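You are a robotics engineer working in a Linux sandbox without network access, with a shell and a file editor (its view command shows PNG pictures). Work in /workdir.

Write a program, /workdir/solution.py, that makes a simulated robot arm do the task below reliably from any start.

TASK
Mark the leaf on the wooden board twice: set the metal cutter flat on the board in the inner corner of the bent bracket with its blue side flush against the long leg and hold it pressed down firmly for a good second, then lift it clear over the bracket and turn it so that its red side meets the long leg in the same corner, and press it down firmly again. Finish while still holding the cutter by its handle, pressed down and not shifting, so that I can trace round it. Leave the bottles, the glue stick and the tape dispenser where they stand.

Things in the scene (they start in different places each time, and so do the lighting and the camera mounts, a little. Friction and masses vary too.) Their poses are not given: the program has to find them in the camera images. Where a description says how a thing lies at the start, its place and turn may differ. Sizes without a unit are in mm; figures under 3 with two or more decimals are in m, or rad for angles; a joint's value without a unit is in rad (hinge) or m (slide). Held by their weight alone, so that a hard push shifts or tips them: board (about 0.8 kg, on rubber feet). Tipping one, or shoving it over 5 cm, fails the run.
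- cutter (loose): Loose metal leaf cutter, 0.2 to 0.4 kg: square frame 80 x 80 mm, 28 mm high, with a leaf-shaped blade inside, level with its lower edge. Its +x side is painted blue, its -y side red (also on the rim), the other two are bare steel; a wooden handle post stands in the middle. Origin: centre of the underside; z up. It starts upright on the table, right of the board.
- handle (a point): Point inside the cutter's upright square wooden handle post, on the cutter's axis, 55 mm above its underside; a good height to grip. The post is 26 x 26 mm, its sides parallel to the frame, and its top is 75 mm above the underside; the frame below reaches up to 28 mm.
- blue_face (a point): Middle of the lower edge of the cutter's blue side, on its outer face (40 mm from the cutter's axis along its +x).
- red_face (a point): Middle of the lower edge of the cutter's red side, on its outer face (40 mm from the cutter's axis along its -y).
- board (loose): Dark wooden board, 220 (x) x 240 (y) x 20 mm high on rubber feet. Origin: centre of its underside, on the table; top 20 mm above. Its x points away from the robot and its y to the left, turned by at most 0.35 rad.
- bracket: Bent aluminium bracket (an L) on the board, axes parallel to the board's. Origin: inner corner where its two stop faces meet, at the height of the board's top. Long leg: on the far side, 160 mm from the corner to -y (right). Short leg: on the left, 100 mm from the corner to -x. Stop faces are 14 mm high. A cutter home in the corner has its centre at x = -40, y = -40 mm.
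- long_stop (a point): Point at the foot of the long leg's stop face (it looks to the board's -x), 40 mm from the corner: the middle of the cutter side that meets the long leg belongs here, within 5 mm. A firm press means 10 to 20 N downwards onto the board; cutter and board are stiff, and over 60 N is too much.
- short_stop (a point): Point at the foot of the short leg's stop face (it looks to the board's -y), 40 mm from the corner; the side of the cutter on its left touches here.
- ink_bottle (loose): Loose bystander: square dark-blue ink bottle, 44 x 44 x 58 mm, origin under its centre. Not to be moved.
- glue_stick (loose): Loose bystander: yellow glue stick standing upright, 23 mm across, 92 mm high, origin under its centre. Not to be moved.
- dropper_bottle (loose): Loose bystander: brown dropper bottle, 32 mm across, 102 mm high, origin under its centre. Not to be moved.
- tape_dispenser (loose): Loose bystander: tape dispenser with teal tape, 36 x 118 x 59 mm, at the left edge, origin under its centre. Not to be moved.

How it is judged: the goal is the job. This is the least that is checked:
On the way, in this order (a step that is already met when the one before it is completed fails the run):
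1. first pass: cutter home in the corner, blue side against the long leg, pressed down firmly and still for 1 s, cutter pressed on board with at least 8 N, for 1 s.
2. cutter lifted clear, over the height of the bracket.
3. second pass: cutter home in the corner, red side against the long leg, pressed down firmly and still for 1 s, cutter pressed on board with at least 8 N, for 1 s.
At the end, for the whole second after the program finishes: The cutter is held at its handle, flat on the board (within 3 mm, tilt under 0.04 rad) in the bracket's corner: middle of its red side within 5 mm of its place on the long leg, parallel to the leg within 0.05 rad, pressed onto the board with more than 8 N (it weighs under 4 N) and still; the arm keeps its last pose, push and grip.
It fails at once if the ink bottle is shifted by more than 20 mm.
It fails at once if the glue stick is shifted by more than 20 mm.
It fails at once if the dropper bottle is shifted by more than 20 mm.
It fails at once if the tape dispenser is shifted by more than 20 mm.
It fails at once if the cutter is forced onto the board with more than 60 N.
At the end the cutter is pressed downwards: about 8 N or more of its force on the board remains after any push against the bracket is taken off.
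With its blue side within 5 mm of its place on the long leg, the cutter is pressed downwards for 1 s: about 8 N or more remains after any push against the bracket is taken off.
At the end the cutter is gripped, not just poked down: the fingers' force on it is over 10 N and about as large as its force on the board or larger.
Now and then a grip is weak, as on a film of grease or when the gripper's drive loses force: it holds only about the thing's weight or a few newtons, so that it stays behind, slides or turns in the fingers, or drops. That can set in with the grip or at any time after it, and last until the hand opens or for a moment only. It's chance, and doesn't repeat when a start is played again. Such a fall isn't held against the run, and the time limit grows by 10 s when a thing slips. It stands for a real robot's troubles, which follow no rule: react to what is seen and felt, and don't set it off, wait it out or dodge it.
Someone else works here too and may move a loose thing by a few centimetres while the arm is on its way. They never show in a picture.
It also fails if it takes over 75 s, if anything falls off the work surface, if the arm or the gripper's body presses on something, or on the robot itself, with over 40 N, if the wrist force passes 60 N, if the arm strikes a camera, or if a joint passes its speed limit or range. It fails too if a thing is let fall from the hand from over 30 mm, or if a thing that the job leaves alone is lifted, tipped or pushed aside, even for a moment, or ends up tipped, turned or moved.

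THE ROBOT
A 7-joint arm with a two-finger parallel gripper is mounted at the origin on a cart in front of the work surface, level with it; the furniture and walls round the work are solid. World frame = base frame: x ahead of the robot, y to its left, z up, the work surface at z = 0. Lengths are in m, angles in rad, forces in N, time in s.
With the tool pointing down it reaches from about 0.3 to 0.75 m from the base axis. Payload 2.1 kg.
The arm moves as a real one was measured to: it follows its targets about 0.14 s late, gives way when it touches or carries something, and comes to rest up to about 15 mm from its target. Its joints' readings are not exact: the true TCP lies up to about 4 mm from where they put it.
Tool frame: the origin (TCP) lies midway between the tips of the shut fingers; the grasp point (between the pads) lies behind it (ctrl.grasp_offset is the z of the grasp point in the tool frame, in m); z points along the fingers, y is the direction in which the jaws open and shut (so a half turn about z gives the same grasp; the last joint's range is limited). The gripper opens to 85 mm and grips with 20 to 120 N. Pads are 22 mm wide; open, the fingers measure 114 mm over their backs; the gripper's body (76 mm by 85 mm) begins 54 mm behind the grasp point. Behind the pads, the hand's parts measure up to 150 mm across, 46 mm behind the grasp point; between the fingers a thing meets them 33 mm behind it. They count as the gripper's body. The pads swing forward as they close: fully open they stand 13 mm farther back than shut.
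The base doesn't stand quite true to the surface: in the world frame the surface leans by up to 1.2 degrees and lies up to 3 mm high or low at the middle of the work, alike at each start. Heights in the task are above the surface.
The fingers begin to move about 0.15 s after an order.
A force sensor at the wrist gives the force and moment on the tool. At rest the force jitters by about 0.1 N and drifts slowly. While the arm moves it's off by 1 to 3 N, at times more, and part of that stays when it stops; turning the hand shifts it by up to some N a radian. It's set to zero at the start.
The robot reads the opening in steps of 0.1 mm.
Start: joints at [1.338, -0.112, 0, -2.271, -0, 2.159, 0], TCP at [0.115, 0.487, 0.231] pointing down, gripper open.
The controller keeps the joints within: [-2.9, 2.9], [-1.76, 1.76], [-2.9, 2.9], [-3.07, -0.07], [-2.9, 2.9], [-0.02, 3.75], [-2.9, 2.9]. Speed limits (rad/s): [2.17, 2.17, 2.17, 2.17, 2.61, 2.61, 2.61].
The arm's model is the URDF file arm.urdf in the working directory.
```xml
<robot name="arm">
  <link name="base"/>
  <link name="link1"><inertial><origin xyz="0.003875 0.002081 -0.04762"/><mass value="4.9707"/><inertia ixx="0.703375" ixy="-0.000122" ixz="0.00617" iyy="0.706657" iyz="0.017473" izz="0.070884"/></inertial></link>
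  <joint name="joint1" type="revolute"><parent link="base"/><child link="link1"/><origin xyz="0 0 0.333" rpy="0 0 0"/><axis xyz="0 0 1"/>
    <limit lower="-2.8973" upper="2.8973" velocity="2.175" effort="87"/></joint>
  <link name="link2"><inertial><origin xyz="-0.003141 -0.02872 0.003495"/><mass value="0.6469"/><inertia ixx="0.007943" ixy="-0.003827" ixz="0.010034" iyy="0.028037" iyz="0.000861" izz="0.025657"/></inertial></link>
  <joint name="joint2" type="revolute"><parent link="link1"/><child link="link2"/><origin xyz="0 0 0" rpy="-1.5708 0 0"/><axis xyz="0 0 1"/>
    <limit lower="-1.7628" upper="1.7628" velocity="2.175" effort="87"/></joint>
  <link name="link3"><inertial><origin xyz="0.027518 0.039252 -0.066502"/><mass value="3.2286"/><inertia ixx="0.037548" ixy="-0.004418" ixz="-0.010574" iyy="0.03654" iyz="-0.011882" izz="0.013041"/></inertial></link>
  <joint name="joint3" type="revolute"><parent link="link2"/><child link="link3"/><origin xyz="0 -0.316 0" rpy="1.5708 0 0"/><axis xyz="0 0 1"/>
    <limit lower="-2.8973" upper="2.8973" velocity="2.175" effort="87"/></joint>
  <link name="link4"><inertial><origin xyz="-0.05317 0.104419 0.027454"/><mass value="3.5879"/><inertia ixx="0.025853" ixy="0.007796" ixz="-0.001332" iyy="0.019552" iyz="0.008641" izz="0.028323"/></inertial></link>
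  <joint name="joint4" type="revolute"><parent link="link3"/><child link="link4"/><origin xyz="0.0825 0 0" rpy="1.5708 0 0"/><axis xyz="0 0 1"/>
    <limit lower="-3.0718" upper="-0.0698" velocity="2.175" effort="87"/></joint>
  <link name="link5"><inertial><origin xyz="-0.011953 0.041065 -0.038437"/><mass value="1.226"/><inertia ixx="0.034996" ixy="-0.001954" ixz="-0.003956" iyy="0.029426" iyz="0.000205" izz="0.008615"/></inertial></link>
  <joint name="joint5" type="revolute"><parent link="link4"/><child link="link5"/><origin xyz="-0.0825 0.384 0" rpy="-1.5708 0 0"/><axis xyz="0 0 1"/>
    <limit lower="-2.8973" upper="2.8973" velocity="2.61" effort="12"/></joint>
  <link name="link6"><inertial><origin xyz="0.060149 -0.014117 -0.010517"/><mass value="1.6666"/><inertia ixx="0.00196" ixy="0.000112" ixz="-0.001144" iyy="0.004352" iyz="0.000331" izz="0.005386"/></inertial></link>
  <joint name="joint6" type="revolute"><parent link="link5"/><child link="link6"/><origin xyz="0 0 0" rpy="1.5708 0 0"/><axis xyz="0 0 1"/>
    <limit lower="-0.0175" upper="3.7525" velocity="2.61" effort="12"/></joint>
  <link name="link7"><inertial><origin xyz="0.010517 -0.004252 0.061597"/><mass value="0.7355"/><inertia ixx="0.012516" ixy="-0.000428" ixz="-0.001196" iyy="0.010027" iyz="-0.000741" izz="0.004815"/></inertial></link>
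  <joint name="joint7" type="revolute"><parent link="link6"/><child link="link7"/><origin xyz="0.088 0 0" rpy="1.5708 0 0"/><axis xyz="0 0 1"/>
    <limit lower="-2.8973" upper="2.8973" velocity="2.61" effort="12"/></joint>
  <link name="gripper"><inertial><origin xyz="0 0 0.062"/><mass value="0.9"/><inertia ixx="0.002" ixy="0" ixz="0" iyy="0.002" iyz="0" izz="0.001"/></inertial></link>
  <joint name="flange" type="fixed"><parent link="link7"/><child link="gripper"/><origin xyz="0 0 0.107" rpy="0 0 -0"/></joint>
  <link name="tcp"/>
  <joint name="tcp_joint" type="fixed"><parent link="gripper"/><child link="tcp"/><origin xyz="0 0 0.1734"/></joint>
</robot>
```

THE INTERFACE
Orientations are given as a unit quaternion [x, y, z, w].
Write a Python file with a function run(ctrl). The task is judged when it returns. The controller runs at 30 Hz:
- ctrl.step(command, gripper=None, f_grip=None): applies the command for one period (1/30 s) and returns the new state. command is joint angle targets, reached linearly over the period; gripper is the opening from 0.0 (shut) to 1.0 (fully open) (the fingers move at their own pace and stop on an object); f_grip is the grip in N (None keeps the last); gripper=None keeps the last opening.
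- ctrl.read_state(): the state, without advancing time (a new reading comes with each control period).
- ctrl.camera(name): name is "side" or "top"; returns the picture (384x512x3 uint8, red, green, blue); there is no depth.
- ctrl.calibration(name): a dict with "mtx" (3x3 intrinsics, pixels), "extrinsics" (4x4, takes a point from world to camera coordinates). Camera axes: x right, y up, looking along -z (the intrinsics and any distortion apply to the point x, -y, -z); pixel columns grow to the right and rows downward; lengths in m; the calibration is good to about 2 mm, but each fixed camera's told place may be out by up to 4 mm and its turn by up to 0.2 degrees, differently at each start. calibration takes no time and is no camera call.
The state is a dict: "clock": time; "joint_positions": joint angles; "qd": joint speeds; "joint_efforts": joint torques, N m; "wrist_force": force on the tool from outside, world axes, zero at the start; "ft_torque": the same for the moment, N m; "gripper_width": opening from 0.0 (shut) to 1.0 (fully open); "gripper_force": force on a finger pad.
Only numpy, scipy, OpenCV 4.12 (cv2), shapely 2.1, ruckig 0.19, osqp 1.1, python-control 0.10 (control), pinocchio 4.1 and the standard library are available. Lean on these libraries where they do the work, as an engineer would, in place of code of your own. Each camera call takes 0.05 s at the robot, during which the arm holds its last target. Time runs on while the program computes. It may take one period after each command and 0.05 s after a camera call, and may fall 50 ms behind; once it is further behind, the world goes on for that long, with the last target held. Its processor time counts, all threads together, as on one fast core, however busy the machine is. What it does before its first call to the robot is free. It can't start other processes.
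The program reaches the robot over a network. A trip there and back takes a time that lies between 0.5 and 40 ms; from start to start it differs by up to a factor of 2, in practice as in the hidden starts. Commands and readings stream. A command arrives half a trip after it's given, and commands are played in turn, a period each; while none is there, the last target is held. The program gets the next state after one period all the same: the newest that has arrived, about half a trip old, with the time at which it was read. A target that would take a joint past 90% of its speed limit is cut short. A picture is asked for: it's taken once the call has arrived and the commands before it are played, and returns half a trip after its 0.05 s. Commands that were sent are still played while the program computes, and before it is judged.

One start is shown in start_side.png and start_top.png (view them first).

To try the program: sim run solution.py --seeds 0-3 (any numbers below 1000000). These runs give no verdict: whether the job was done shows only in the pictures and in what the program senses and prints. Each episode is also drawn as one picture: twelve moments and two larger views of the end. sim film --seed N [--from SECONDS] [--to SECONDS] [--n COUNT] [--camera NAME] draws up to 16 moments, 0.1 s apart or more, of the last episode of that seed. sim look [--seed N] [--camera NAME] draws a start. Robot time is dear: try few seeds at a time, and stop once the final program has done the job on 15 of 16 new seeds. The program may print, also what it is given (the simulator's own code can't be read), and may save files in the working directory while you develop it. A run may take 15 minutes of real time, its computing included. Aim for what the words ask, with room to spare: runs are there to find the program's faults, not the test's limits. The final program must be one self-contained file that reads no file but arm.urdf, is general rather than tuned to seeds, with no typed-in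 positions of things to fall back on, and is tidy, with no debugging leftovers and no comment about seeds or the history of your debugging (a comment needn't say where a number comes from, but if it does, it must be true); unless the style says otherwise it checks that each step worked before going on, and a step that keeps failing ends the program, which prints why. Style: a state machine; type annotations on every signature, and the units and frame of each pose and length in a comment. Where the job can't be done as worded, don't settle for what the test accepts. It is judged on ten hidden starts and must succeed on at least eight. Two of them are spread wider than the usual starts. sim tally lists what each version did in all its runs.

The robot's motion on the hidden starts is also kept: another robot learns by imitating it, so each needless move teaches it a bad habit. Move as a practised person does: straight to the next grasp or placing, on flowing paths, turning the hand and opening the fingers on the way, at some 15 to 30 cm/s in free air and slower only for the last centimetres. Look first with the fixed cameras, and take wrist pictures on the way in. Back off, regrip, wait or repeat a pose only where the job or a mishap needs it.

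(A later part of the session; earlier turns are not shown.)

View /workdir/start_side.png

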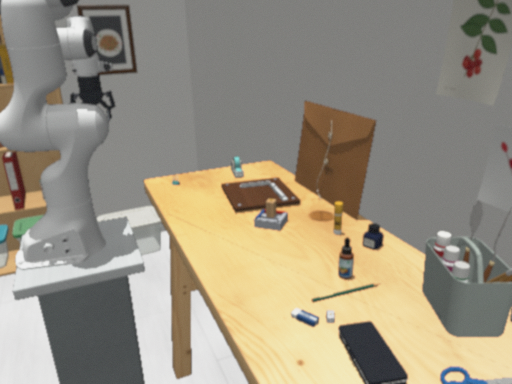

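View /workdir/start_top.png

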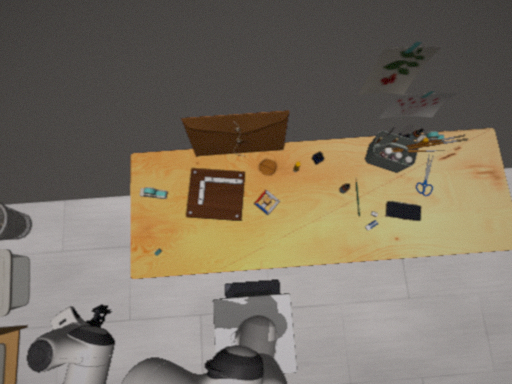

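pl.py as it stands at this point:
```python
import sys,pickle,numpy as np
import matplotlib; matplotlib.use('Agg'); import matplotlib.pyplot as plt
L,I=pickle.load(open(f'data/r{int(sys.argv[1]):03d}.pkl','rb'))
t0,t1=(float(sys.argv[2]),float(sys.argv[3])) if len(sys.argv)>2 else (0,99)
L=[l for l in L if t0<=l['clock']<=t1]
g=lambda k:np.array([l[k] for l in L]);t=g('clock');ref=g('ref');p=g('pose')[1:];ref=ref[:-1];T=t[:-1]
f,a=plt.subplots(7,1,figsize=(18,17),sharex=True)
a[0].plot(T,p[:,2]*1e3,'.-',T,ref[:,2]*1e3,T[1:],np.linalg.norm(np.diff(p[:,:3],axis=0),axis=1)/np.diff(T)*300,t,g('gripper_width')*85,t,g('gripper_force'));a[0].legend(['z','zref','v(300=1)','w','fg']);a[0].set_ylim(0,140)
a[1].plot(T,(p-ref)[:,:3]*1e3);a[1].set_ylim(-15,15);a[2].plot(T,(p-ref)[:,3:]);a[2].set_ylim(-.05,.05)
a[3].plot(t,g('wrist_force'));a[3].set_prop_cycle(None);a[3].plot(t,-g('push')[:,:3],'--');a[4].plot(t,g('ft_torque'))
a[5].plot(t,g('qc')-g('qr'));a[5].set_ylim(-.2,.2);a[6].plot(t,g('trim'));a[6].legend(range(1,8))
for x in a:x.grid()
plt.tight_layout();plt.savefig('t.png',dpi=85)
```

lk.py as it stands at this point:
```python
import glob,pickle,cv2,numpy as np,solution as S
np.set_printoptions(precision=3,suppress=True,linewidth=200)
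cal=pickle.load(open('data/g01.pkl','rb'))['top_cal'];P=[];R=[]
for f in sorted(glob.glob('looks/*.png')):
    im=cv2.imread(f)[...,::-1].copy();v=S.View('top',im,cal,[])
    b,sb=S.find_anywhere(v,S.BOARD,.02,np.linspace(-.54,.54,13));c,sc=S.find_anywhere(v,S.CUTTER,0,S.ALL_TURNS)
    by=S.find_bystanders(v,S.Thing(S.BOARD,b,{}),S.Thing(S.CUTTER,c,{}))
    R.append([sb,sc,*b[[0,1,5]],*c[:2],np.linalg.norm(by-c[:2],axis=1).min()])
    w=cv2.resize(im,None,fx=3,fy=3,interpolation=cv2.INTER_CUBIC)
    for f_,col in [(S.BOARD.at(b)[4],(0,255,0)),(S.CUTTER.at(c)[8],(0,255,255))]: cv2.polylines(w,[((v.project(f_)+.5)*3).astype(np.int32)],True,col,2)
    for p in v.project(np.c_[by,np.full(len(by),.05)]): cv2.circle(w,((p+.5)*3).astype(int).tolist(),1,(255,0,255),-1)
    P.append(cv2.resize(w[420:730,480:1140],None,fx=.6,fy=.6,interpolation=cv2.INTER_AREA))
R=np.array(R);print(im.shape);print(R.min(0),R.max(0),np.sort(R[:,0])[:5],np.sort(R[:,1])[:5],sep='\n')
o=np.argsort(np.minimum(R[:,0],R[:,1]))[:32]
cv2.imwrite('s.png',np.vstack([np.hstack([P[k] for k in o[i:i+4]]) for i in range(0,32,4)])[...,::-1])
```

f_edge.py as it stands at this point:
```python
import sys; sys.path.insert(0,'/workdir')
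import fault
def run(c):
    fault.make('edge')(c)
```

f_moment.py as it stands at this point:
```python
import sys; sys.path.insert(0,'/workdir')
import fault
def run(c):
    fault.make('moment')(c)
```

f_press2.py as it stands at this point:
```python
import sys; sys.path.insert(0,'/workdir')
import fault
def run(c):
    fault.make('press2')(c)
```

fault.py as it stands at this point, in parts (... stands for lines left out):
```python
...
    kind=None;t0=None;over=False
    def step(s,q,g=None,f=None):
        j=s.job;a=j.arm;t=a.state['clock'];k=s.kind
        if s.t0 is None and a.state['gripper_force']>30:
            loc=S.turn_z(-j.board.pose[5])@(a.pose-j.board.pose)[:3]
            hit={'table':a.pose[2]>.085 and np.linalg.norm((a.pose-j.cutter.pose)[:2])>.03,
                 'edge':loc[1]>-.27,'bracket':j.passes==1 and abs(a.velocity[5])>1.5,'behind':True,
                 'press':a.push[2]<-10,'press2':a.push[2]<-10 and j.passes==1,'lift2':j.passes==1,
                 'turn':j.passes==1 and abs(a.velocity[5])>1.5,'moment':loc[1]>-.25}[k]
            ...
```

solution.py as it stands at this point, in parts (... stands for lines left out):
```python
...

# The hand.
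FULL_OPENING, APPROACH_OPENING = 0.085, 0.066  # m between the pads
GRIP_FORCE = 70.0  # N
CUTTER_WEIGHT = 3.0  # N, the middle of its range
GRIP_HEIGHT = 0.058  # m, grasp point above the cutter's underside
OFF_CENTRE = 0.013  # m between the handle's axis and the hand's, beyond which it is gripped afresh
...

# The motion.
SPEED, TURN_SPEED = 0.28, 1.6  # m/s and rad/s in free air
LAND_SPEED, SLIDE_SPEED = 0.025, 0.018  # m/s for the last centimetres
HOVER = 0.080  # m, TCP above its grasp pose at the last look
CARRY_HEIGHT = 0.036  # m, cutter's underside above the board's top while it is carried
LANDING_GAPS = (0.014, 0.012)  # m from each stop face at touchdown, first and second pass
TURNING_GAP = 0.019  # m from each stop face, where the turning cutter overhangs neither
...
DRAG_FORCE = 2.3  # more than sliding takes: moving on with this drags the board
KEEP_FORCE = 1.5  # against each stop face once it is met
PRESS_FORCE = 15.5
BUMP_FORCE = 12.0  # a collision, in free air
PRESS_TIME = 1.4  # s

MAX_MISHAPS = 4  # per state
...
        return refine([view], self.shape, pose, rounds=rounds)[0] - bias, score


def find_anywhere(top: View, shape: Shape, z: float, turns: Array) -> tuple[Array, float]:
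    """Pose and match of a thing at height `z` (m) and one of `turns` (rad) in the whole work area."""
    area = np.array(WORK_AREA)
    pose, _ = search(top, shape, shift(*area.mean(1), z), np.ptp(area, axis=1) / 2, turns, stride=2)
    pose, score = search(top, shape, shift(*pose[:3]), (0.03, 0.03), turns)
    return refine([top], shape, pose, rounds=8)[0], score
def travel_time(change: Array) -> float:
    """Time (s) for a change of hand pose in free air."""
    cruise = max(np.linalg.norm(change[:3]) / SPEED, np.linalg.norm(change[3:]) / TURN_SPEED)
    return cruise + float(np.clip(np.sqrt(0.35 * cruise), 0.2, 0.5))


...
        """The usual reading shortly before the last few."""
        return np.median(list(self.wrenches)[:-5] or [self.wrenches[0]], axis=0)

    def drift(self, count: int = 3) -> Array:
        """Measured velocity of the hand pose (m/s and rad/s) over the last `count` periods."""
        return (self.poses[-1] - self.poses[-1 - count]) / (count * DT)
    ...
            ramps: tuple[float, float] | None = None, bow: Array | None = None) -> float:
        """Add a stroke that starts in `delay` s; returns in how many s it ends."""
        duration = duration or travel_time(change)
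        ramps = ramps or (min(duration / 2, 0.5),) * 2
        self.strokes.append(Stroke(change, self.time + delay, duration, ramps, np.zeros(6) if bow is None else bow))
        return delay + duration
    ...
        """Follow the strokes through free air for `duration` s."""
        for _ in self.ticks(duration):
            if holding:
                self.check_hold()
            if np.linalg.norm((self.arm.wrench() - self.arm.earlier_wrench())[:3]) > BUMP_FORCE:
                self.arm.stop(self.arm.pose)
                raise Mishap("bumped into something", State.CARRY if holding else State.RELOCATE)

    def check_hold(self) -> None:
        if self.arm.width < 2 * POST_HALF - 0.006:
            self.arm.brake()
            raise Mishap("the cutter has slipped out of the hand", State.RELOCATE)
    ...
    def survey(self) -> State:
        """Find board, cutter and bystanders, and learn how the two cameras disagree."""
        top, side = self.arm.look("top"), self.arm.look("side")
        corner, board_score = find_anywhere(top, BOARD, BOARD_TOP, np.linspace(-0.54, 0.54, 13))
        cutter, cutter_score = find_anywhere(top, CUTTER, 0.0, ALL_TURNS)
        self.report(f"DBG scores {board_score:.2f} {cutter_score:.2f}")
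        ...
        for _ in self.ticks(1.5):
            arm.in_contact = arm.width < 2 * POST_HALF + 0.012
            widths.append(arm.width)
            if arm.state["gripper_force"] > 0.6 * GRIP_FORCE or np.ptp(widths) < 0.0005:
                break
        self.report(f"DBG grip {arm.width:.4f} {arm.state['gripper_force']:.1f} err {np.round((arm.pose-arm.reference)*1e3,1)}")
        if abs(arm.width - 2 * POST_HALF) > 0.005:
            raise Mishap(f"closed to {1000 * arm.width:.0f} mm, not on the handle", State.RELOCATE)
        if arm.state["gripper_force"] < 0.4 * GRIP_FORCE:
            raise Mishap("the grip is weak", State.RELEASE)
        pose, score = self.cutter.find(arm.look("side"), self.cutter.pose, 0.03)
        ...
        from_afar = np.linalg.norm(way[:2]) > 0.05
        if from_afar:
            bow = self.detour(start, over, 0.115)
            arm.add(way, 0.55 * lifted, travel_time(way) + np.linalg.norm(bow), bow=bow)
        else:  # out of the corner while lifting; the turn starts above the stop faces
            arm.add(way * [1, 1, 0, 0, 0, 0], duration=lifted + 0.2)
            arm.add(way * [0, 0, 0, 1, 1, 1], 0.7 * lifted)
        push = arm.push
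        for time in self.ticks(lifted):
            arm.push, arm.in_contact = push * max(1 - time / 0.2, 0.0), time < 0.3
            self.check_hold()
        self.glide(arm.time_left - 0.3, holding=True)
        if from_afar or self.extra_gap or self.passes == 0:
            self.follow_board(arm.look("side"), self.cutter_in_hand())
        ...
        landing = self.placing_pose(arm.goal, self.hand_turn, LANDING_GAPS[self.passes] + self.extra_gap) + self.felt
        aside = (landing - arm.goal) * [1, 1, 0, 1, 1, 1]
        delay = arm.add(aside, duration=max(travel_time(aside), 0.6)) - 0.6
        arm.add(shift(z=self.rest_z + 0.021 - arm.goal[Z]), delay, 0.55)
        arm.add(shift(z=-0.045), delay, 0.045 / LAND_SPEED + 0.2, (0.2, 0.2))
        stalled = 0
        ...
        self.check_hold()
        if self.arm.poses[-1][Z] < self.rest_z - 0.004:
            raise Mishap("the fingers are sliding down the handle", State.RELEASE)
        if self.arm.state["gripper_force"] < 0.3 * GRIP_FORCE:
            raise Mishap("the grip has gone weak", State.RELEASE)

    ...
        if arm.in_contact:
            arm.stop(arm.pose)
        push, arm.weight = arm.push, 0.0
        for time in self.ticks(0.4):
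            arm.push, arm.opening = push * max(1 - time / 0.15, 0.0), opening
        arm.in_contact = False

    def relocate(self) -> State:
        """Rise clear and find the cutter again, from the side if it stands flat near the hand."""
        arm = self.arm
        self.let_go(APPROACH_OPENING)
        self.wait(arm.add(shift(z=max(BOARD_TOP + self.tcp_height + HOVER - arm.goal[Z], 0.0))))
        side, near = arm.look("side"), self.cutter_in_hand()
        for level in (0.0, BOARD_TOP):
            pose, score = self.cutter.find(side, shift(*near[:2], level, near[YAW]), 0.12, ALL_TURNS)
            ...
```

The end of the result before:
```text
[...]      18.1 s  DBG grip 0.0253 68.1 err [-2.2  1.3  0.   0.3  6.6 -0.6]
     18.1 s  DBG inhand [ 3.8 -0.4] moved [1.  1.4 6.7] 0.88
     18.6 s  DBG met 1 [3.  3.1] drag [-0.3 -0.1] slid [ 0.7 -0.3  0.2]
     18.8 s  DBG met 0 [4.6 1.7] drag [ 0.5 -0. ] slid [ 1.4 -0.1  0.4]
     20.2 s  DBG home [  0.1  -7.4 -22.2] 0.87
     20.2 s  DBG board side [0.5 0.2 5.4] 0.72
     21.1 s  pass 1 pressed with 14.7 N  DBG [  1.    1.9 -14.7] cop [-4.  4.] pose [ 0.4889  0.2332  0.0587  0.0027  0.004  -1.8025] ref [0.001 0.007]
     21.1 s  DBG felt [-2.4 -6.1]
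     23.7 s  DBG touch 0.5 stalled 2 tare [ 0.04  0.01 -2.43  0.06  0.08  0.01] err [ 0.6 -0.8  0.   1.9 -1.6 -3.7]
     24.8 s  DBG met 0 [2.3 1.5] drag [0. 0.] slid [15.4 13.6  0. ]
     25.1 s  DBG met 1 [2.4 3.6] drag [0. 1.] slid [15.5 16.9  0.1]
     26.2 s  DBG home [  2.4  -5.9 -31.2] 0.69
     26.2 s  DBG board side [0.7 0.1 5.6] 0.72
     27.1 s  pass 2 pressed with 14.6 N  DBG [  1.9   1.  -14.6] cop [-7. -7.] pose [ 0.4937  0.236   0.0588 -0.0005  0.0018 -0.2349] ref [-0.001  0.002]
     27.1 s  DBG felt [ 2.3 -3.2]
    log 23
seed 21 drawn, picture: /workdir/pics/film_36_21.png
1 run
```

```bash
cd /workdir; python pl.py 23 5 19; cp t.png s.png; python pl.py 22 4.5 12; python - <<'E'
import pickle,numpy as np
for n in range(1,24):
    L,I=pickle.load(open(f'data/r{n:03d}.pkl','rb'))
    g=lambda k:np.array([l[k] for l in L]);T=g('ft_torque');F=g('wrist_force');c=g('contact');z=g('pose')[:,2];t=g('clock');fg=g('gripper_force')
    ok=[i for i in range(18,len(t)) if not c[i-12:i+6].any()]
    d=np.array([np.linalg.norm((T[i-1:i+1].mean(0)-np.median(T[i-17:i-4],axis=0))[:2]) for i in ok]);e=np.array([np.linalg.norm((F[i-1:i+1].mean(0)-np.median(F[i-17:i-4],axis=0))) for i in ok])
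    print(n,round(d.max(),2),round(t[ok[d.argmax()]],1),round(e.max(),1),end=' | ')
E
```

View /workdir/t.png

View /workdir/s.png

```text
1 0.29 5.8 4.2 | 2 0.33 4.0 3.9 | 3 0.31 7.1 4.0 | 4 0.37 3.3 4.3 | 5 0.28 5.7 3.8 | 6 0.28 5.6 4.2 | 7 0.26 6.0 4.4 | 8 0.25 6.3 3.8 | 9 0.26 5.4 4.6 | 10 0.37 3.8 4.8 | 11 0.36 3.8 4.0 | 12 0.27 6.4 4.0 | 13 0.26 5.7 4.6 | 14 0.48 4.0 5.9 | 15 0.85 19.8 6.9 | 16 0.23 7.5 4.1 | 17 0.56 6.9 5.4 | 18 0.32 3.6 4.1 | 19 3.71 13.5 19.3 | 20 0.45 4.2 5.9 | 21 0.32 13.5 5.7 | 22 0.36 4.4 4.7 | 23 2.6 7.2 7.6 |
```

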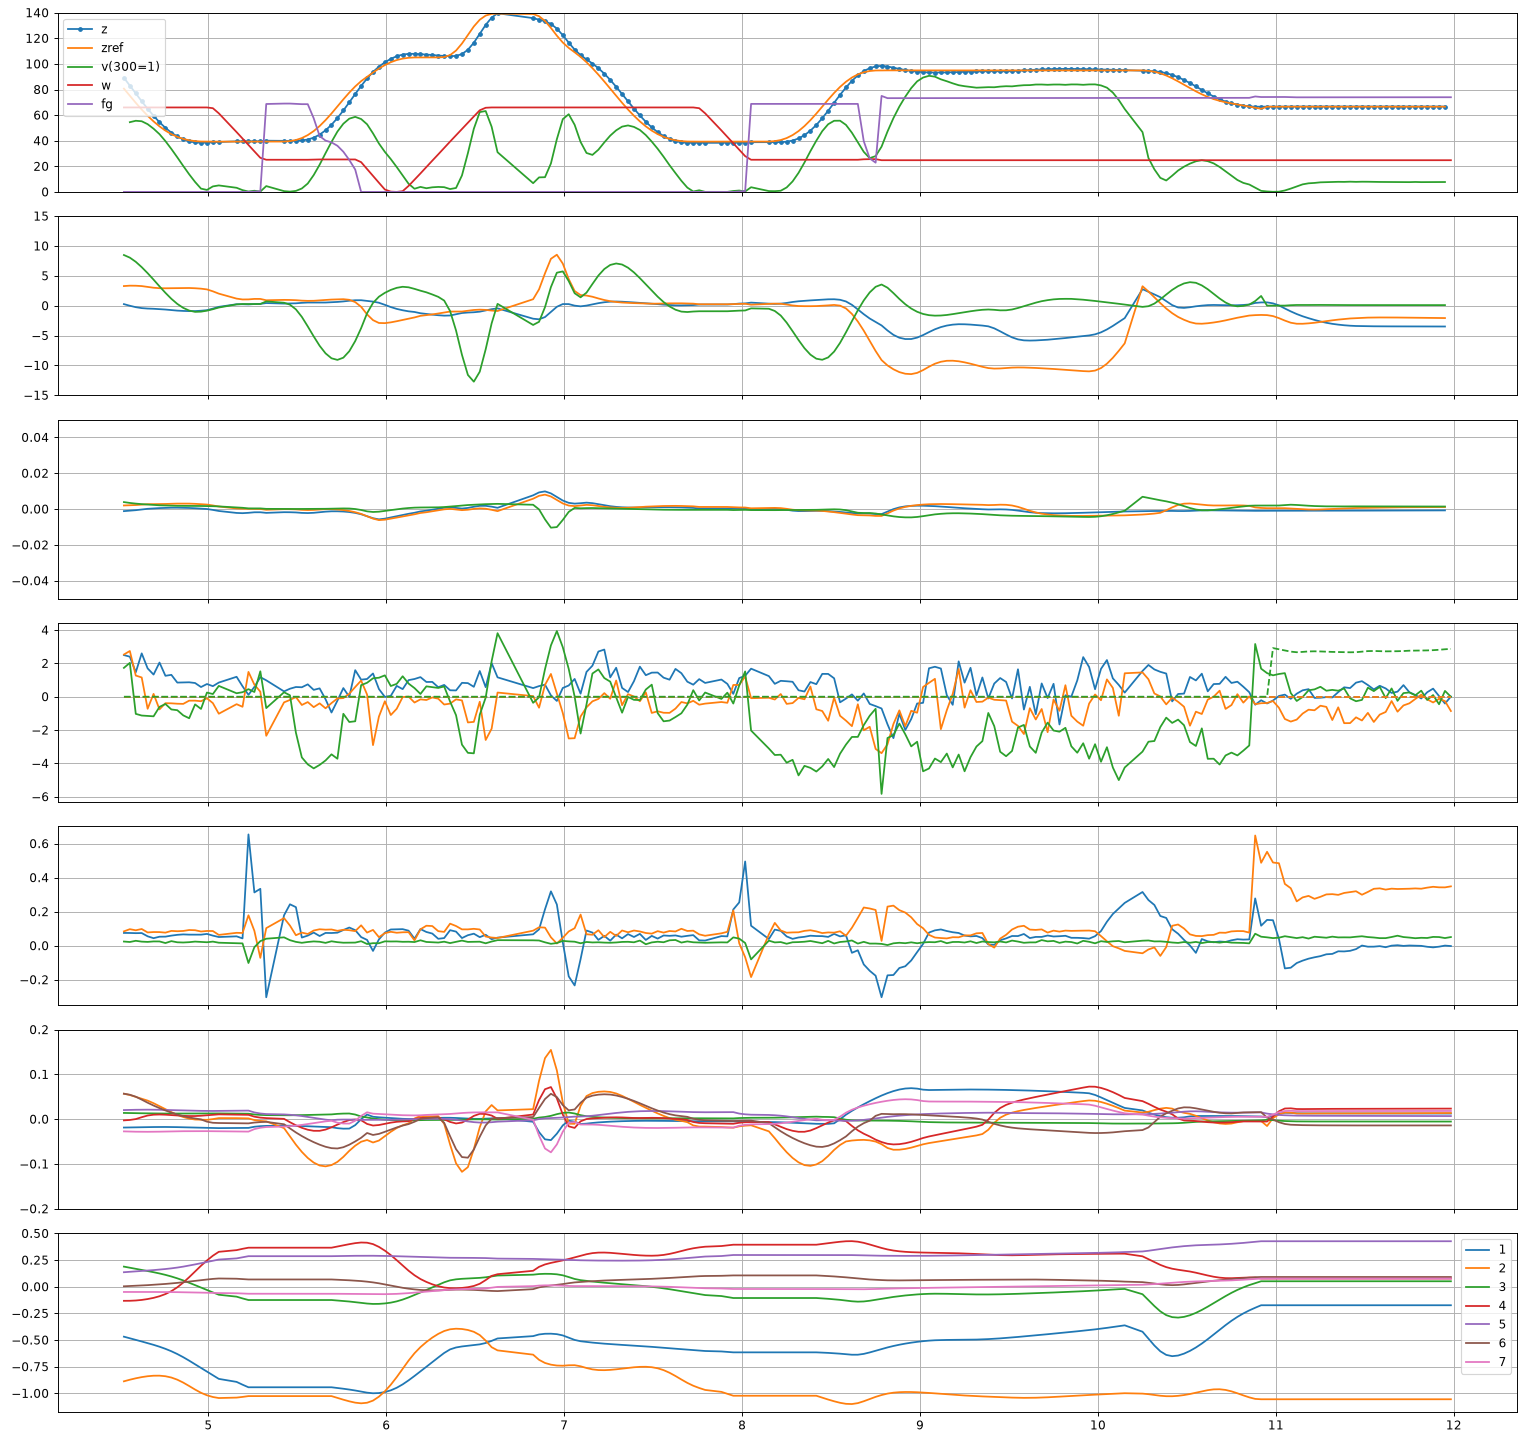

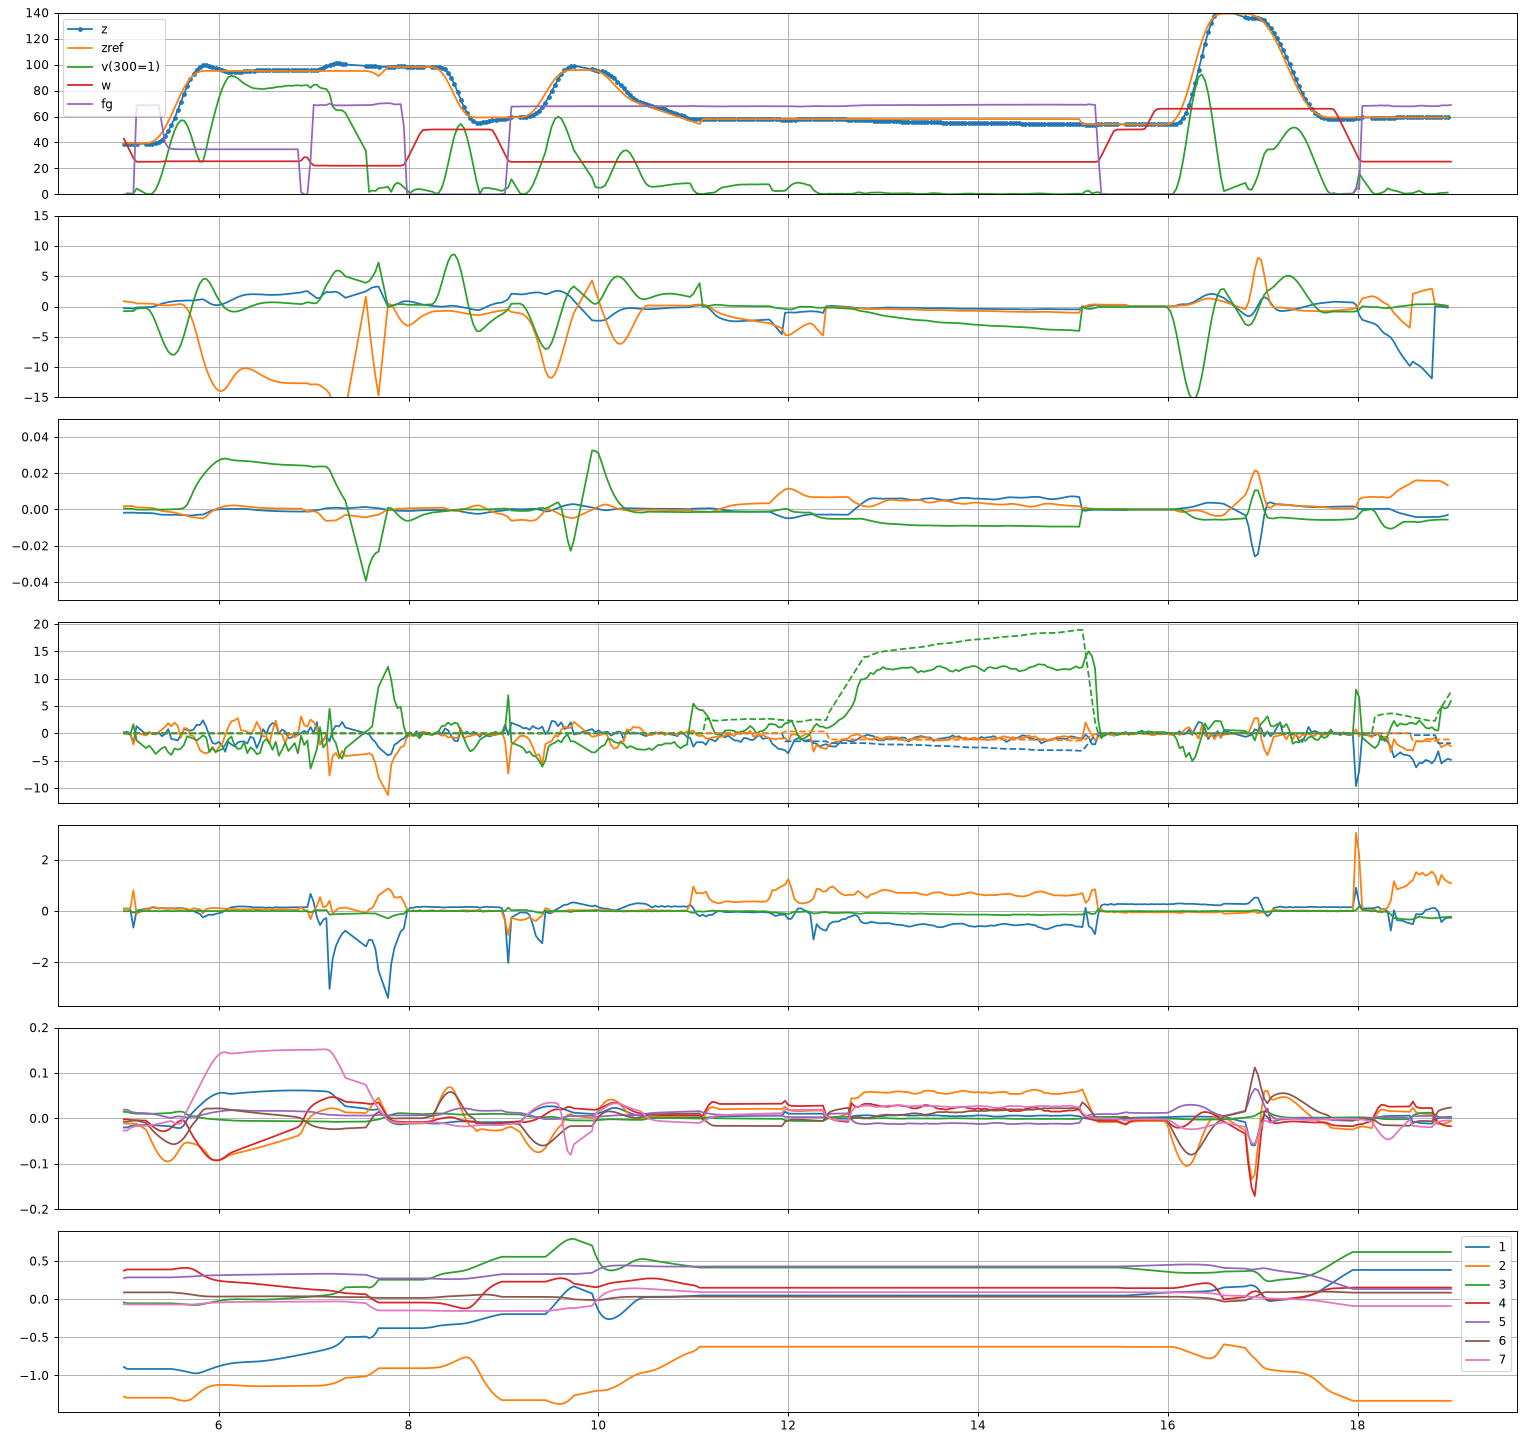

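```bash
cd /workdir; python - <<'E'
s=open('solution.py').read()
def R(a,b):
    global s
    assert s.count(a)==1,a
    s=s.replace(a,b)
def B(a,b,new):
    global s
    i=s.index(a);j=s.index(b,i);s=s[:i]+new+s[j:]
R("CARRY_HEIGHT = 0.036  # m, cutter's underside above the board's top while it is carried","CARRY_HEIGHT = 0.048  # m, underside above the board: clears the bracket even if the cutter slides down")
R("BUMP_FORCE = 12.0  # a collision, in free air\n","BUMP_FORCE, BUMP_MOMENT = 12.0, 0.9  # N and N m at the wrist that tell a collision in free air\n")
R('''            if np.linalg.norm((self.arm.wrench() - self.arm.earlier_wrench())[:3]) > BUMP_FORCE:
''','''            jolt = self.arm.wrench() - self.arm.earlier_wrench()
            if np.linalg.norm(jolt[:3]) > BUMP_FORCE or np.linalg.norm(jolt[3:]) > BUMP_MOMENT:
''')
R('''    return cruise + float(np.clip(np.sqrt(0.35 * cruise), 0.2, 0.5))''','''    return cruise + RAMP if cruise > RAMP else max(2 * np.sqrt(RAMP * cruise), 0.3)''')
R("(min(duration / 2, 0.5),)","(min(duration / 2, RAMP),)")
R("LAND_SPEED, SLIDE","RAMP = 0.5  # s to reach these speeds\nLAND_SPEED, SLIDE")
R('''    def drift(''','''    def forget_wrenches(self) -> None:
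        """Make the present reading the usual one, after a contact has ended."""
        self.wrenches.extend([self.wrench()] * self.wrenches.maxlen)

    def drift(''')
R('''arm.push, arm.opening = push * max(1 - time / 0.15, 0.0), opening
        arm.in_contact = False
''','''arm.push, arm.opening = push * max(1 - time / 0.15, 0.0), opening
        arm.in_contact = False
        arm.forget_wrenches()
''')
R('''        for time in self.ticks(0.4):
            arm.push''','''        for time in self.ticks(0.45):
            arm.push''')
R('''            self.check_hold()
        self.glide(arm.time_left - 0.3''','''            self.check_hold()
        arm.forget_wrenches()
        self.glide(arm.time_left - 0.3''')
R('''        self.let_go(APPROACH_OPENING)
        self.wait(arm.add(shift(z=max(BOARD_TOP + self.tcp_height + HOVER - arm.goal[Z], 0.0))))
''','''        if arm.opening == 0 and arm.width > HELD_WIDTH:
            self.let_go(APPROACH_OPENING)
        arm.push, arm.weight, arm.in_contact = np.zeros(6), 0.0, False
        rising = arm.add(shift(z=max(BOARD_TOP + self.tcp_height + HOVER - arm.goal[Z], 0.0)))
        self.wait(rising / 2)
        arm.opening = APPROACH_OPENING  # not before, lest the fingers' backs push the handle over
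        self.wait(rising / 2 + 0.1)
        arm.forget_wrenches()
''')
R("if self.arm.width < 2 * POST_HALF - 0.006:","if self.arm.width < HELD_WIDTH:")
R("GRIP_FORCE = 70.0  # N\n","HELD_WIDTH = 0.020  # m between the pads, below which the handle is not between them\nGRIP_FORCE = 70.0  # N\nFIRM_GRIP = 0.7 * GRIP_FORCE  # N on a pad, below which the grip is weak\n")
R('["gripper_force"] < 0.3 * GRIP_FORCE','["gripper_force"] < FIRM_GRIP')
R('["gripper_force"] < 0.4 * GRIP_FORCE','["gripper_force"] < FIRM_GRIP')
R('["gripper_force"] > 0.6 * GRIP_FORCE','["gripper_force"] > FIRM_GRIP')
R("arm.add(shift(z=self.rest_z + 0.021 - arm.goal[Z]), delay, 0.55)","arm.add(shift(z=self.rest_z + 0.021 - arm.goal[Z]), delay, 0.6)")
R("arm.add(way, 0.55 * lifted,","arm.add(way, 0.45 * lifted,")
R("arm.add(way * [0, 0, 0, 1, 1, 1], 0.7 * lifted)","arm.add(way * [0, 0, 0, 1, 1, 1], 0.6 * lifted)")
R("def find_anywhere(top: View, shape: Shape, z: float, turns: Array)","def find_anywhere(top: View, shape: Shape, z: float, turns: Array, stride: int = 2)")
R('''in the whole work area."""''','''in the whole work area,
    which is first scanned at every `stride`-th pixel."""''')
R("axis=1) / 2, turns, stride=2)","axis=1) / 2, turns, stride)")
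R("np.linspace(-0.54, 0.54, 13))","np.linspace(-0.45, 0.45, 11), stride=3)")
open('solution.py','w').write(s)
f=open('fault.py').read()
f=f.replace("loc[1]>-.27","loc[1]>-.243").replace("        if s.t0 is None and a.state","        if k=='onbracket':\n            if s.t0 is None: s.t0=0;s.over=True;j.felt=S.shift(.034,0)\n            if j.cutter.pose[2]>.005 and not j.passes: j.felt=np.zeros(6)\n        if s.t0 is None and a.state")
open('fault.py','w').write(f)
E
python lk.py; sed 's/table/onbracket/' f_table.py > f_onbracket.py
sim run f_edge.py --seeds 18; sim run f_onbracket.py --seeds 22; sim run f_moment.py --seeds 21; sim run f_press2.py --seeds 23
```

```text
(384, 512, 3)
[ 0.798  0.773  0.449  0.024 -0.341  0.317 -0.395  0.068]
[ 0.951  0.914  0.68   0.29   0.338  0.617 -0.081  0.321]
[0.798 0.814 0.817 0.827 0.835]
[0.773 0.777 0.791 0.794 0.805]
seed 18: ran (34.67 s, 3.5 s of it while the program computed)
  peaks (forces smoothed over 0.04 s; joint_speed as a share of its limit): {'wrist_N': 5.29, 'joint_speed': 0.43}; upsets: ['cutter was moved 35 mm at 3.4 s']
  printed:
      0.1 s  DBG scores 0.94 0.84
      0.1 s  DBG [ 0.549   0.1938  0.02    0.      0.     -0.293 ] [ 0.5724 -0.2242  0.      0.      0.     -0.5101] [ 0.6  1.2  0.   0.   0.  18.8] [-0.   6.6  0.   0.   0.   5.5]
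      3.9 s  DBG hover [ 28.5  13.8   0.    0.    0.  -10.9] 0.92
      3.9 s  the cutter has moved by 32 mm
      5.1 s  DBG board top [-0.1  0.1 -0.1] 0.94
      5.3 s  DBG grip 0.0251 68.7 err [ 0.1  0.4 -0.9 -1.1  1.   1.2]
      5.3 s  DBG inhand [0.1 0.3] moved [0.  0.6 9.8] 0.92
    INJECT edge 6.6583
      7.2 s  CARRY: the cutter has slipped out of the hand
      7.9 s  DBG spot [ 0.4475  0.0848  0.      0.      0.     -0.9471] 0.63 None
      7.9 s  DBG spot [ 0.4338  0.0454  0.02    0.      0.     -0.9593] 0.63 None
      9.7 s  INSPECT: the cutter is not to be seen upright
     11.0 s  INSPECT: the cutter is not to be seen upright
     11.6 s  INSPECT: the cutter is not to be seen upright
     12.2 s  DBG fits 0.58 [([0.555, 0.077, -0.001, 0.197, 0.095, 2.895], 97.0), ([0.555, 0.07, 0.013, -0.004, 0.024, 2.881], 101.1), ([0.555, 0.074, 0.025, 0.162, -0.031, 2.92], 95.4)]
     12.2 s  DBG board top [0.1 0.1 0.8] 0.83
     14.7 s  DBG hover [-35.1 -77.7  -0.    0.    0.  468.7] 0.50
     14.7 s  REACH: the cutter is not where it was
     15.2 s  DBG spot [ 0.5025  0.1147  0.      0.      0.     -1.7992] 0.60 None
     15.2 s  DBG spot [ 0.6466 -0.1295  0.02    0.      0.      0.1882] 0.60 0.0
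     17.0 s  DBG fits 0.58 [([0.556, 0.078, -0.002, 0.196, 0.072, 2.89], 99.9), ([0.555, 0.07, 0.014, -0.0, 0.022, 2.879], 101.2), ([0.554, 0.074, 0.025, 0.159, -0.031, 2.916], 95.8)]
     17.0 s  DBG board top [-0.2  0.3  1.6] 0.74
     18.7 s  DBG hover [-35.9 -80.8   0.    0.    0.  471.3] 0.50
     18.7 s  REACH: the cutter is not where it was
     19.2 s  DBG spot [ 0.5046  0.1137  0.      0.      0.     -1.8555] 0.58 None
     19.2 s  DBG spot [ 0.6462 -0.1321  0.02    0.      0.      0.1712] 0.60 0.0
     21.1 s  DBG fits 0.58 [([0.556, 0.077, -0.003, 0.159, 0.09, 2.888], 98.9), ([0.555, 0.07, 0.013, 0.002, 0.023, 2.88], 101.7), ([0.554, 0.074, 0.025, 0.157, -0.03, 2.916], 95.7)]
     21.1 s  DBG board top [-0.2  0.3  1.8] 0.74
     22.8 s  DBG hover [-26.1 -94.4  -0.    0.    0.  279.5] 0.51
     22.8 s  REACH: the cutter is not where it was
     23.2 s  DBG spot [ 0.5049  0.1135  0.      0.      0.     -1.8608] 0.58 None
     23.2 s  DBG spot [ 0.6464 -0.1319  0.02    0.      0.      0.1607] 0.61 0.0
     25.1 s  INSPECT: the cutter is not to be seen upright
     26.7 s  DBG fits 0.58 [([0.556, 0.078, -0.001, 0.21, 0.075, 2.89], 98.7), ([0.555, 0.07, 0.013, -0.0, 0.006, 2.88], 100.8), ([0.555, 0.074, 0.025, 0.161, -0.03, 2.916], 95.3)]
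     26.7 s  DBG board top [0.1 0.1 1. ] 0.83
     29.2 s  DBG hover [ -28.8 -100.3    0.     0.     0.   282.5] 0.52
     29.2 s  REACH: the cutter is not where it was
     29.7 s  DBG spot [ 0.5047  0.1137  0.      0.      0.     -1.858 ] 0.58 None
     29.7 s  DBG spot [ 0.6467 -0.1316  0.02    0.      0.      0.1656] 0.60 0.0
     31.6 s  DBG fits 0.58 [([0.556, 0.078, -0.002, 0.199, 0.086, 2.893], 99.6), ([0.555, 0.07, 0.013, -0.005, 0.025, 2.881], 101.5), ([0.555, 0.075, 0.025, 0.164, -0.028, 2.919], 95.1)]
     31.6 s  DBG board top [-0.2  0.3  1.8] 0.73
     33.3 s  DBG hover [-34.8 -79.3  -0.    0.    0.  434.2] 0.50
     33.3 s  REACH: the cutter is not where it was
     33.3 s  giving up: REACH keeps failing: the cutter is not where it was
    log 24
seed 18 drawn, picture: /workdir/pics/film_37_18.png
1 run
seed 22: ran (28.59 s, 0.92 s of it while the program computed)
  peaks (forces smoothed over 0.04 s; joint_speed as a share of its limit): {'wrist_N': 12.37, 'joint_speed': 0.62}
  printed:
      0.1 s  DBG scores 0.92 0.82
      0.1 s  DBG [0.655  0.1928 0.02   0.     0.     0.1042] [ 0.555  -0.177  -0.      0.      0.      1.3164] [  0.2   1.1   0.    0.    0.  -23.1] [0.3 1.  0.  0.  0.  0.3]
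      3.6 s  DBG hover [-0.3 -0.1  0.   0.   0.  -7.7] 0.87
      4.7 s  DBG board top [-0.2 -0.1 -0.4] 0.94
      4.9 s  DBG grip 0.0251 68.7 err [-0.   0.7 -0.3 -2.   0.6  0. ]
      5.0 s  DBG inhand [-0.5 -2.6] moved [-0.6 -2.  27.4] 0.87
      6.7 s  DBG board side [ 0.4 -0.5 -4.7] 0.79
      7.3 s  DBG touch 13.9 stalled 2 tare [ 0.51  0.65 -2.37  0.21  0.02  0.01] err [ 2.1 -1.5  0.   1.8 -4.1 -2.1]
      7.4 s  LAND: set down on the bracket
      8.0 s  DBG board side [ 0.6 -1.3 -8.7] 0.79
      8.6 s  DBG touch 13.5 stalled 1 tare [ 0.08  0.34 -2.5   0.11  0.05  0.01] err [ 0.6 -0.2  0.   1.3 -3.3  1.4]
      8.6 s  LAND: the cutter has slid down in the fingers
      9.2 s  DBG release [19.7 27.7 43.8] 0.80
     10.1 s  DBG spot [0.6708 0.2004 0.     0.     0.     0.3347] 0.81 None
     10.1 s  DBG spot [0.6491 0.1524 0.02   0.     0.     0.2608] 0.83 None
     12.1 s  DBG fits 0.78 [([0.649, 0.122, -0.003, 0.049, -0.105, 0.105], 78.0), ([0.643, 0.118, 0.026, 0.038, -0.208, 0.103], 55.6), ([0.643, 0.118, 0.028, 0.031, -0.211, 0.101], 54.3)]
     12.1 s  DBG board top [-0.2 -0.1 -0.4] 0.73
     14.0 s  DBG hover [-0.5  1.1  0.   0.   0.  25.7] 0.87
     15.3 s  DBG grip 0.0251 68.5 err [-0.1 -0.  -0.  -2.6 -0.2  2.2]
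     15.3 s  DBG inhand [1.2 6.7] moved [ 1.2  6.6 35.7] 0.86
     16.0 s  DBG board side [-0.1 -0.3 -5.6] 0.79
     16.9 s  DBG touch 6.7 stalled 2 tare [-0.13  0.36 -3.53  0.14  0.05  0.01] err [ 0.8 -0.9  0.   0.3 -6.5 -2.3]
     18.7 s  DBG met 0 [2.2 2.3] drag [0.  0.1] slid [25.3 29.6  0.2]
     18.9 s  DBG met 1 [2.4 3.8] drag [0.1 0.3] slid [25.4 29.9  0.3]
     20.4 s  DBG home [ 2.6  3.6 31.3] 0.89
     20.4 s  DBG board side [ 0.3 -0.  -1.4] 0.73
     21.1 s  pass 1 pressed with 15.0 N  DBG [  0.7   2.2 -15. ] cop [-12.   8.] pose [ 0.6188  0.1505  0.0638  0.0246  0.005  -1.4637] ref [0.025 0.007]
     21.1 s  DBG felt [-0.6  1.7]
     23.8 s  DBG touch 1.4 stalled 2 tare [-0.3   0.24 -2.78  0.07  0.08  0.01] err [ 0.7  0.5  0.   1.3 -2.6 -1.1]
     24.9 s  DBG met 1 [2.  2.4] drag [0. 0.] slid [14.  14.7 -0.2]
     25.0 s  DBG met 0 [3.4 2.8] drag [0.4 0.1] slid [14.4 14.8 -0.5]
     26.5 s  DBG home [3.9 3.2 5.5] 0.85
     26.5 s  DBG board side [ 0.6 -0.3 -4.5] 0.73
     27.3 s  pass 2 pressed with 14.4 N  DBG [  1.4   2.2 -14.4] cop [-7. 11.] pose [ 0.6215  0.1538  0.0638 -0.0013  0.0259  0.105 ] ref [0.008 0.026]
     27.3 s  DBG felt [2.1 5. ]
    log 25
seed 22 drawn, picture: /workdir/pics/film_38_22.png
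1 run
seed 21: ran (25.73 s, 1.07 s of it while the program computed)
  peaks (forces smoothed over 0.04 s; joint_speed as a share of its limit): {'wrist_N': 13.23, 'joint_speed': 0.92}
  printed:
      0.1 s  DBG scores 0.95 0.81
      0.1 s  DBG [ 0.5406  0.2089  0.02    0.      0.     -0.2901] [ 0.4887 -0.2622  0.      0.      0.      0.8818] [ -7.8 -10.1   0.    0.    0.    7. ] [ -6.6 -10.8   0.    0.    0.   -0.4]
      3.8 s  DBG hover [ 0.2 -0.1  0.   0.   0.   4.3] 0.88
      4.8 s  DBG board top [-0.1 -0.2 -0.6] 0.95
      5.0 s  DBG grip 0.0251 68.7 err [-0.2  0.5 -0.3 -1.9  1.2 -0.1]
      5.1 s  DBG inhand [2.1 2.4] moved [  2.    2.8 -13.6] 0.86
    INJECT moment 6.5417
      6.8 s  CARRY: the cutter has slipped out of the hand
      7.5 s  DBG spot [0.4896 0.0498 0.     0.     0.     0.0428] 0.82 None
      7.5 s  DBG spot [0.4728 0.0066 0.02   0.     0.     0.0229] 0.80 0.0
      9.3 s  DBG fits 0.81 [([0.478, 0.033, 0.005, -0.025, -0.032, 0.132], 91.9), ([0.478, 0.038, 0.015, 0.282, -0.048, 0.128], 81.9), ([0.478, 0.031, 0.026, -0.018, -0.077, 0.131], 107.1)]
      9.3 s  DBG board top [-0.1 -0.2 -0.6] 0.88
     11.2 s  DBG hover [  1.1   0.6   0.    0.    0.  -15.3] 0.88
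     12.4 s  DBG grip 0.0251 68.4 err [ 0.3 -0.1  0.8 -0.7 -1.8 -1.1]
     12.5 s  DBG inhand [3.4 0.6] moved [  4.    0.4 -10.1] 0.87
     13.5 s  CARRY: bumped into something
     14.1 s  DBG board side [-0.5  0.6  4. ] 0.83
     15.3 s  DBG touch 0.7 stalled 2 tare [-0.31 -0.04 -2.04  0.16  0.02  0.  ] err [ 1.8 -0.1  0.   1.  -5.7  1.3]
     16.3 s  DBG met 0 [2.3 1.3] drag [0. 0.] slid [12.  12.8  0.1]
     16.7 s  DBG met 1 [0.8 3.1] drag [0. 1.] slid [11.8 16.9  0.2]
     17.7 s  DBG home [  0.2  -3.8 -19.3] 0.88
     17.7 s  DBG board side [-0.7  0.9  5.9] 0.75
     18.6 s  pass 1 pressed with 15.1 N  DBG [  1.6   2.3 -15.1] cop [-6. -0.] pose [ 4.9120e-01  1.8540e-01  5.8800e-02  7.0000e-04  2.6000e-03 -1.8569e+00] ref [ 0.003 -0.001]
     18.6 s  DBG felt [0.3 3.3]
     21.6 s  DBG touch 0.2 stalled 1 tare [ 0.42 -0.05 -2.48  0.07  0.11  0.  ] err [ 2.  -1.1  0.   1.8 -1.8 -5.1]
     22.2 s  DBG met 0 [2.7 1.5] drag [0.1 0. ] slid [5.  6.4 0.3]
     22.5 s  DBG met 1 [2.5 4.3] drag [0. 1.] slid [5.2 8.2 0.4]
     23.6 s  DBG home [  2.5  -0.5 -35.5] 0.76
     23.6 s  DBG board side [-0.4  0.9  4.3] 0.75
     24.4 s  pass 2 pressed with 14.1 N  DBG [  1.2   1.8 -14.1] cop [-4.  3.] pose [ 0.4852  0.1822  0.0588  0.0009 -0.0005 -0.2882] ref [0.006 0.002]
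     24.4 s  DBG felt [-5.7  0.2]
    log 26
seed 21 drawn, picture: /workdir/pics/film_39_21.png
1 run
seed 23: ran (28.03 s, 0.78 s of it while the program computed)
  peaks (forces smoothed over 0.04 s; joint_speed as a share of its limit): {'wrist_N': 22.48, 'joint_speed': 0.8}; upsets: ['cutter was moved 27 mm at 2.7 s']
  printed:
      0.1 s  DBG scores 0.91 0.87
      0.1 s  DBG [ 0.6089  0.2118  0.02    0.      0.     -0.2737] [ 0.5369 -0.1451  0.      0.      0.      1.7546] [ -1.2   0.9   0.    0.    0.  -43.1] [-2.9  2.4  0.   0.   0.   4.7]
      3.5 s  DBG hover [21.1 16.4  0.   0.   0.  18.1] 0.87
      3.5 s  the cutter has moved by 27 mm
      4.7 s  DBG board top [ 0.  -0.1 -1.7] 0.88
      4.9 s  DBG grip 0.0251 68.7 err [ 0.1  0.4 -0.8 -0.7  0.8  0.6]
      5.0 s  DBG inhand [ 1.3 -3.8] moved [ 1.3 -3.5 -8.6] 0.86
      6.9 s  DBG board side [-0.1  0.3  0.1] 0.82
      8.0 s  DBG touch 0.4 stalled 2 tare [-1.08 -0.12 -3.66  0.17  0.01 -0.02] err [ 1.5 -1.   0.  -0.4 -2.1  1. ]
      8.9 s  DBG met 0 [2.6 0.9] drag [0.1 0. ] slid [ 9.7 12.8  0. ]
      9.4 s  DBG met 1 [1.2 2.4] drag [ 0. -0.] slid [ 9.6 21.   0.1]
     10.6 s  DBG home [ 0.2  2.2 -5.5] 0.90
     10.6 s  DBG board side [-2.  -6.   2.6] 0.73
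     11.5 s  pass 1 pressed with 15.1 N  DBG [  0.8   1.8 -15.1] cop [-14.  -7.] pose [ 0.5585  0.1908  0.0585  0.0025  0.0036 -1.8339] ref [0.004 0.006]
     11.5 s  DBG felt [-1.1  6.8]
    INJECT press2 11.4583
     13.7 s  DBG touch 35.4 stalled 0 tare [-0.64 -0.87  0.1   0.07  0.08  0.02] err [-1.1 -0.9  0.   3.6 -3.4 -3.7]
     13.7 s  LAND: set down on the bracket
     14.3 s  DBG board side [-0.  -0.3 -0.8] 0.79
     15.5 s  DBG touch -2.7 stalled 2 tare [-0.51 -0.86  0.01  0.06  0.09  0.01] err [ 0.7 -0.2  0.  -0.1 -2.4 -2.1]
     15.9 s  DBG met 0 [3.  2.4] drag [-0. -0.] slid [-0.1  0.3  0.5]
     17.1 s  SEAT: the fingers are sliding down the handle
     17.6 s  DBG release [-55.9 -55.8 -37.9] 0.14
     18.6 s  DBG spot [ 0.5785  0.2335  0.      0.      0.     -0.2704] 0.88 None
     18.6 s  DBG spot [ 0.5596  0.1874  0.02    0.      0.     -0.2592] 0.88 0.02
     18.8 s  DBG hover [-0.   0.2  0.   0.   0.  -0.7] 0.88
     20.0 s  DBG grip 0.0251 68.7 err [ 0.8 -0.  -0.8  0.8  0.8  2.3]
     20.1 s  DBG inhand [-0.7 -0.2] moved [-0.2 -0.3  5.4] 0.89
     21.7 s  DBG board side [ 0.3  0.1 -1.7] 0.82
     22.8 s  DBG touch 0.1 stalled 2 tare [-0.14  0.37 -3.49 -0.01  0.01 -0.01] err [ 1.8 -0.3  0.   0.1 -3.7 -6.1]
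     24.4 s  DBG met 0 [2.  0.9] drag [0. 0.] slid [22.5 20.3  0.1]
     24.7 s  DBG met 1 [2.1 3.3] drag [-0.   0.2] slid [22.5 24.6  0.2]
     25.8 s  DBG home [ 0.7  4.  -7.2] 0.81
     25.8 s  DBG board side [-1.6 -6.4  3.9] 0.73
     26.7 s  pass 2 pressed with 16.1 N  DBG [  2.4   2.  -16.1] cop [-6.  4.] pose [0.5587 0.1911 0.0581 0.0043 0.0023 1.2919] ref [ 0.01  -0.001]
     26.7 s  DBG felt [-0.9  7.1]
    log 27
seed 23 drawn, picture: /workdir/pics/film_40_23.png
1 run
```

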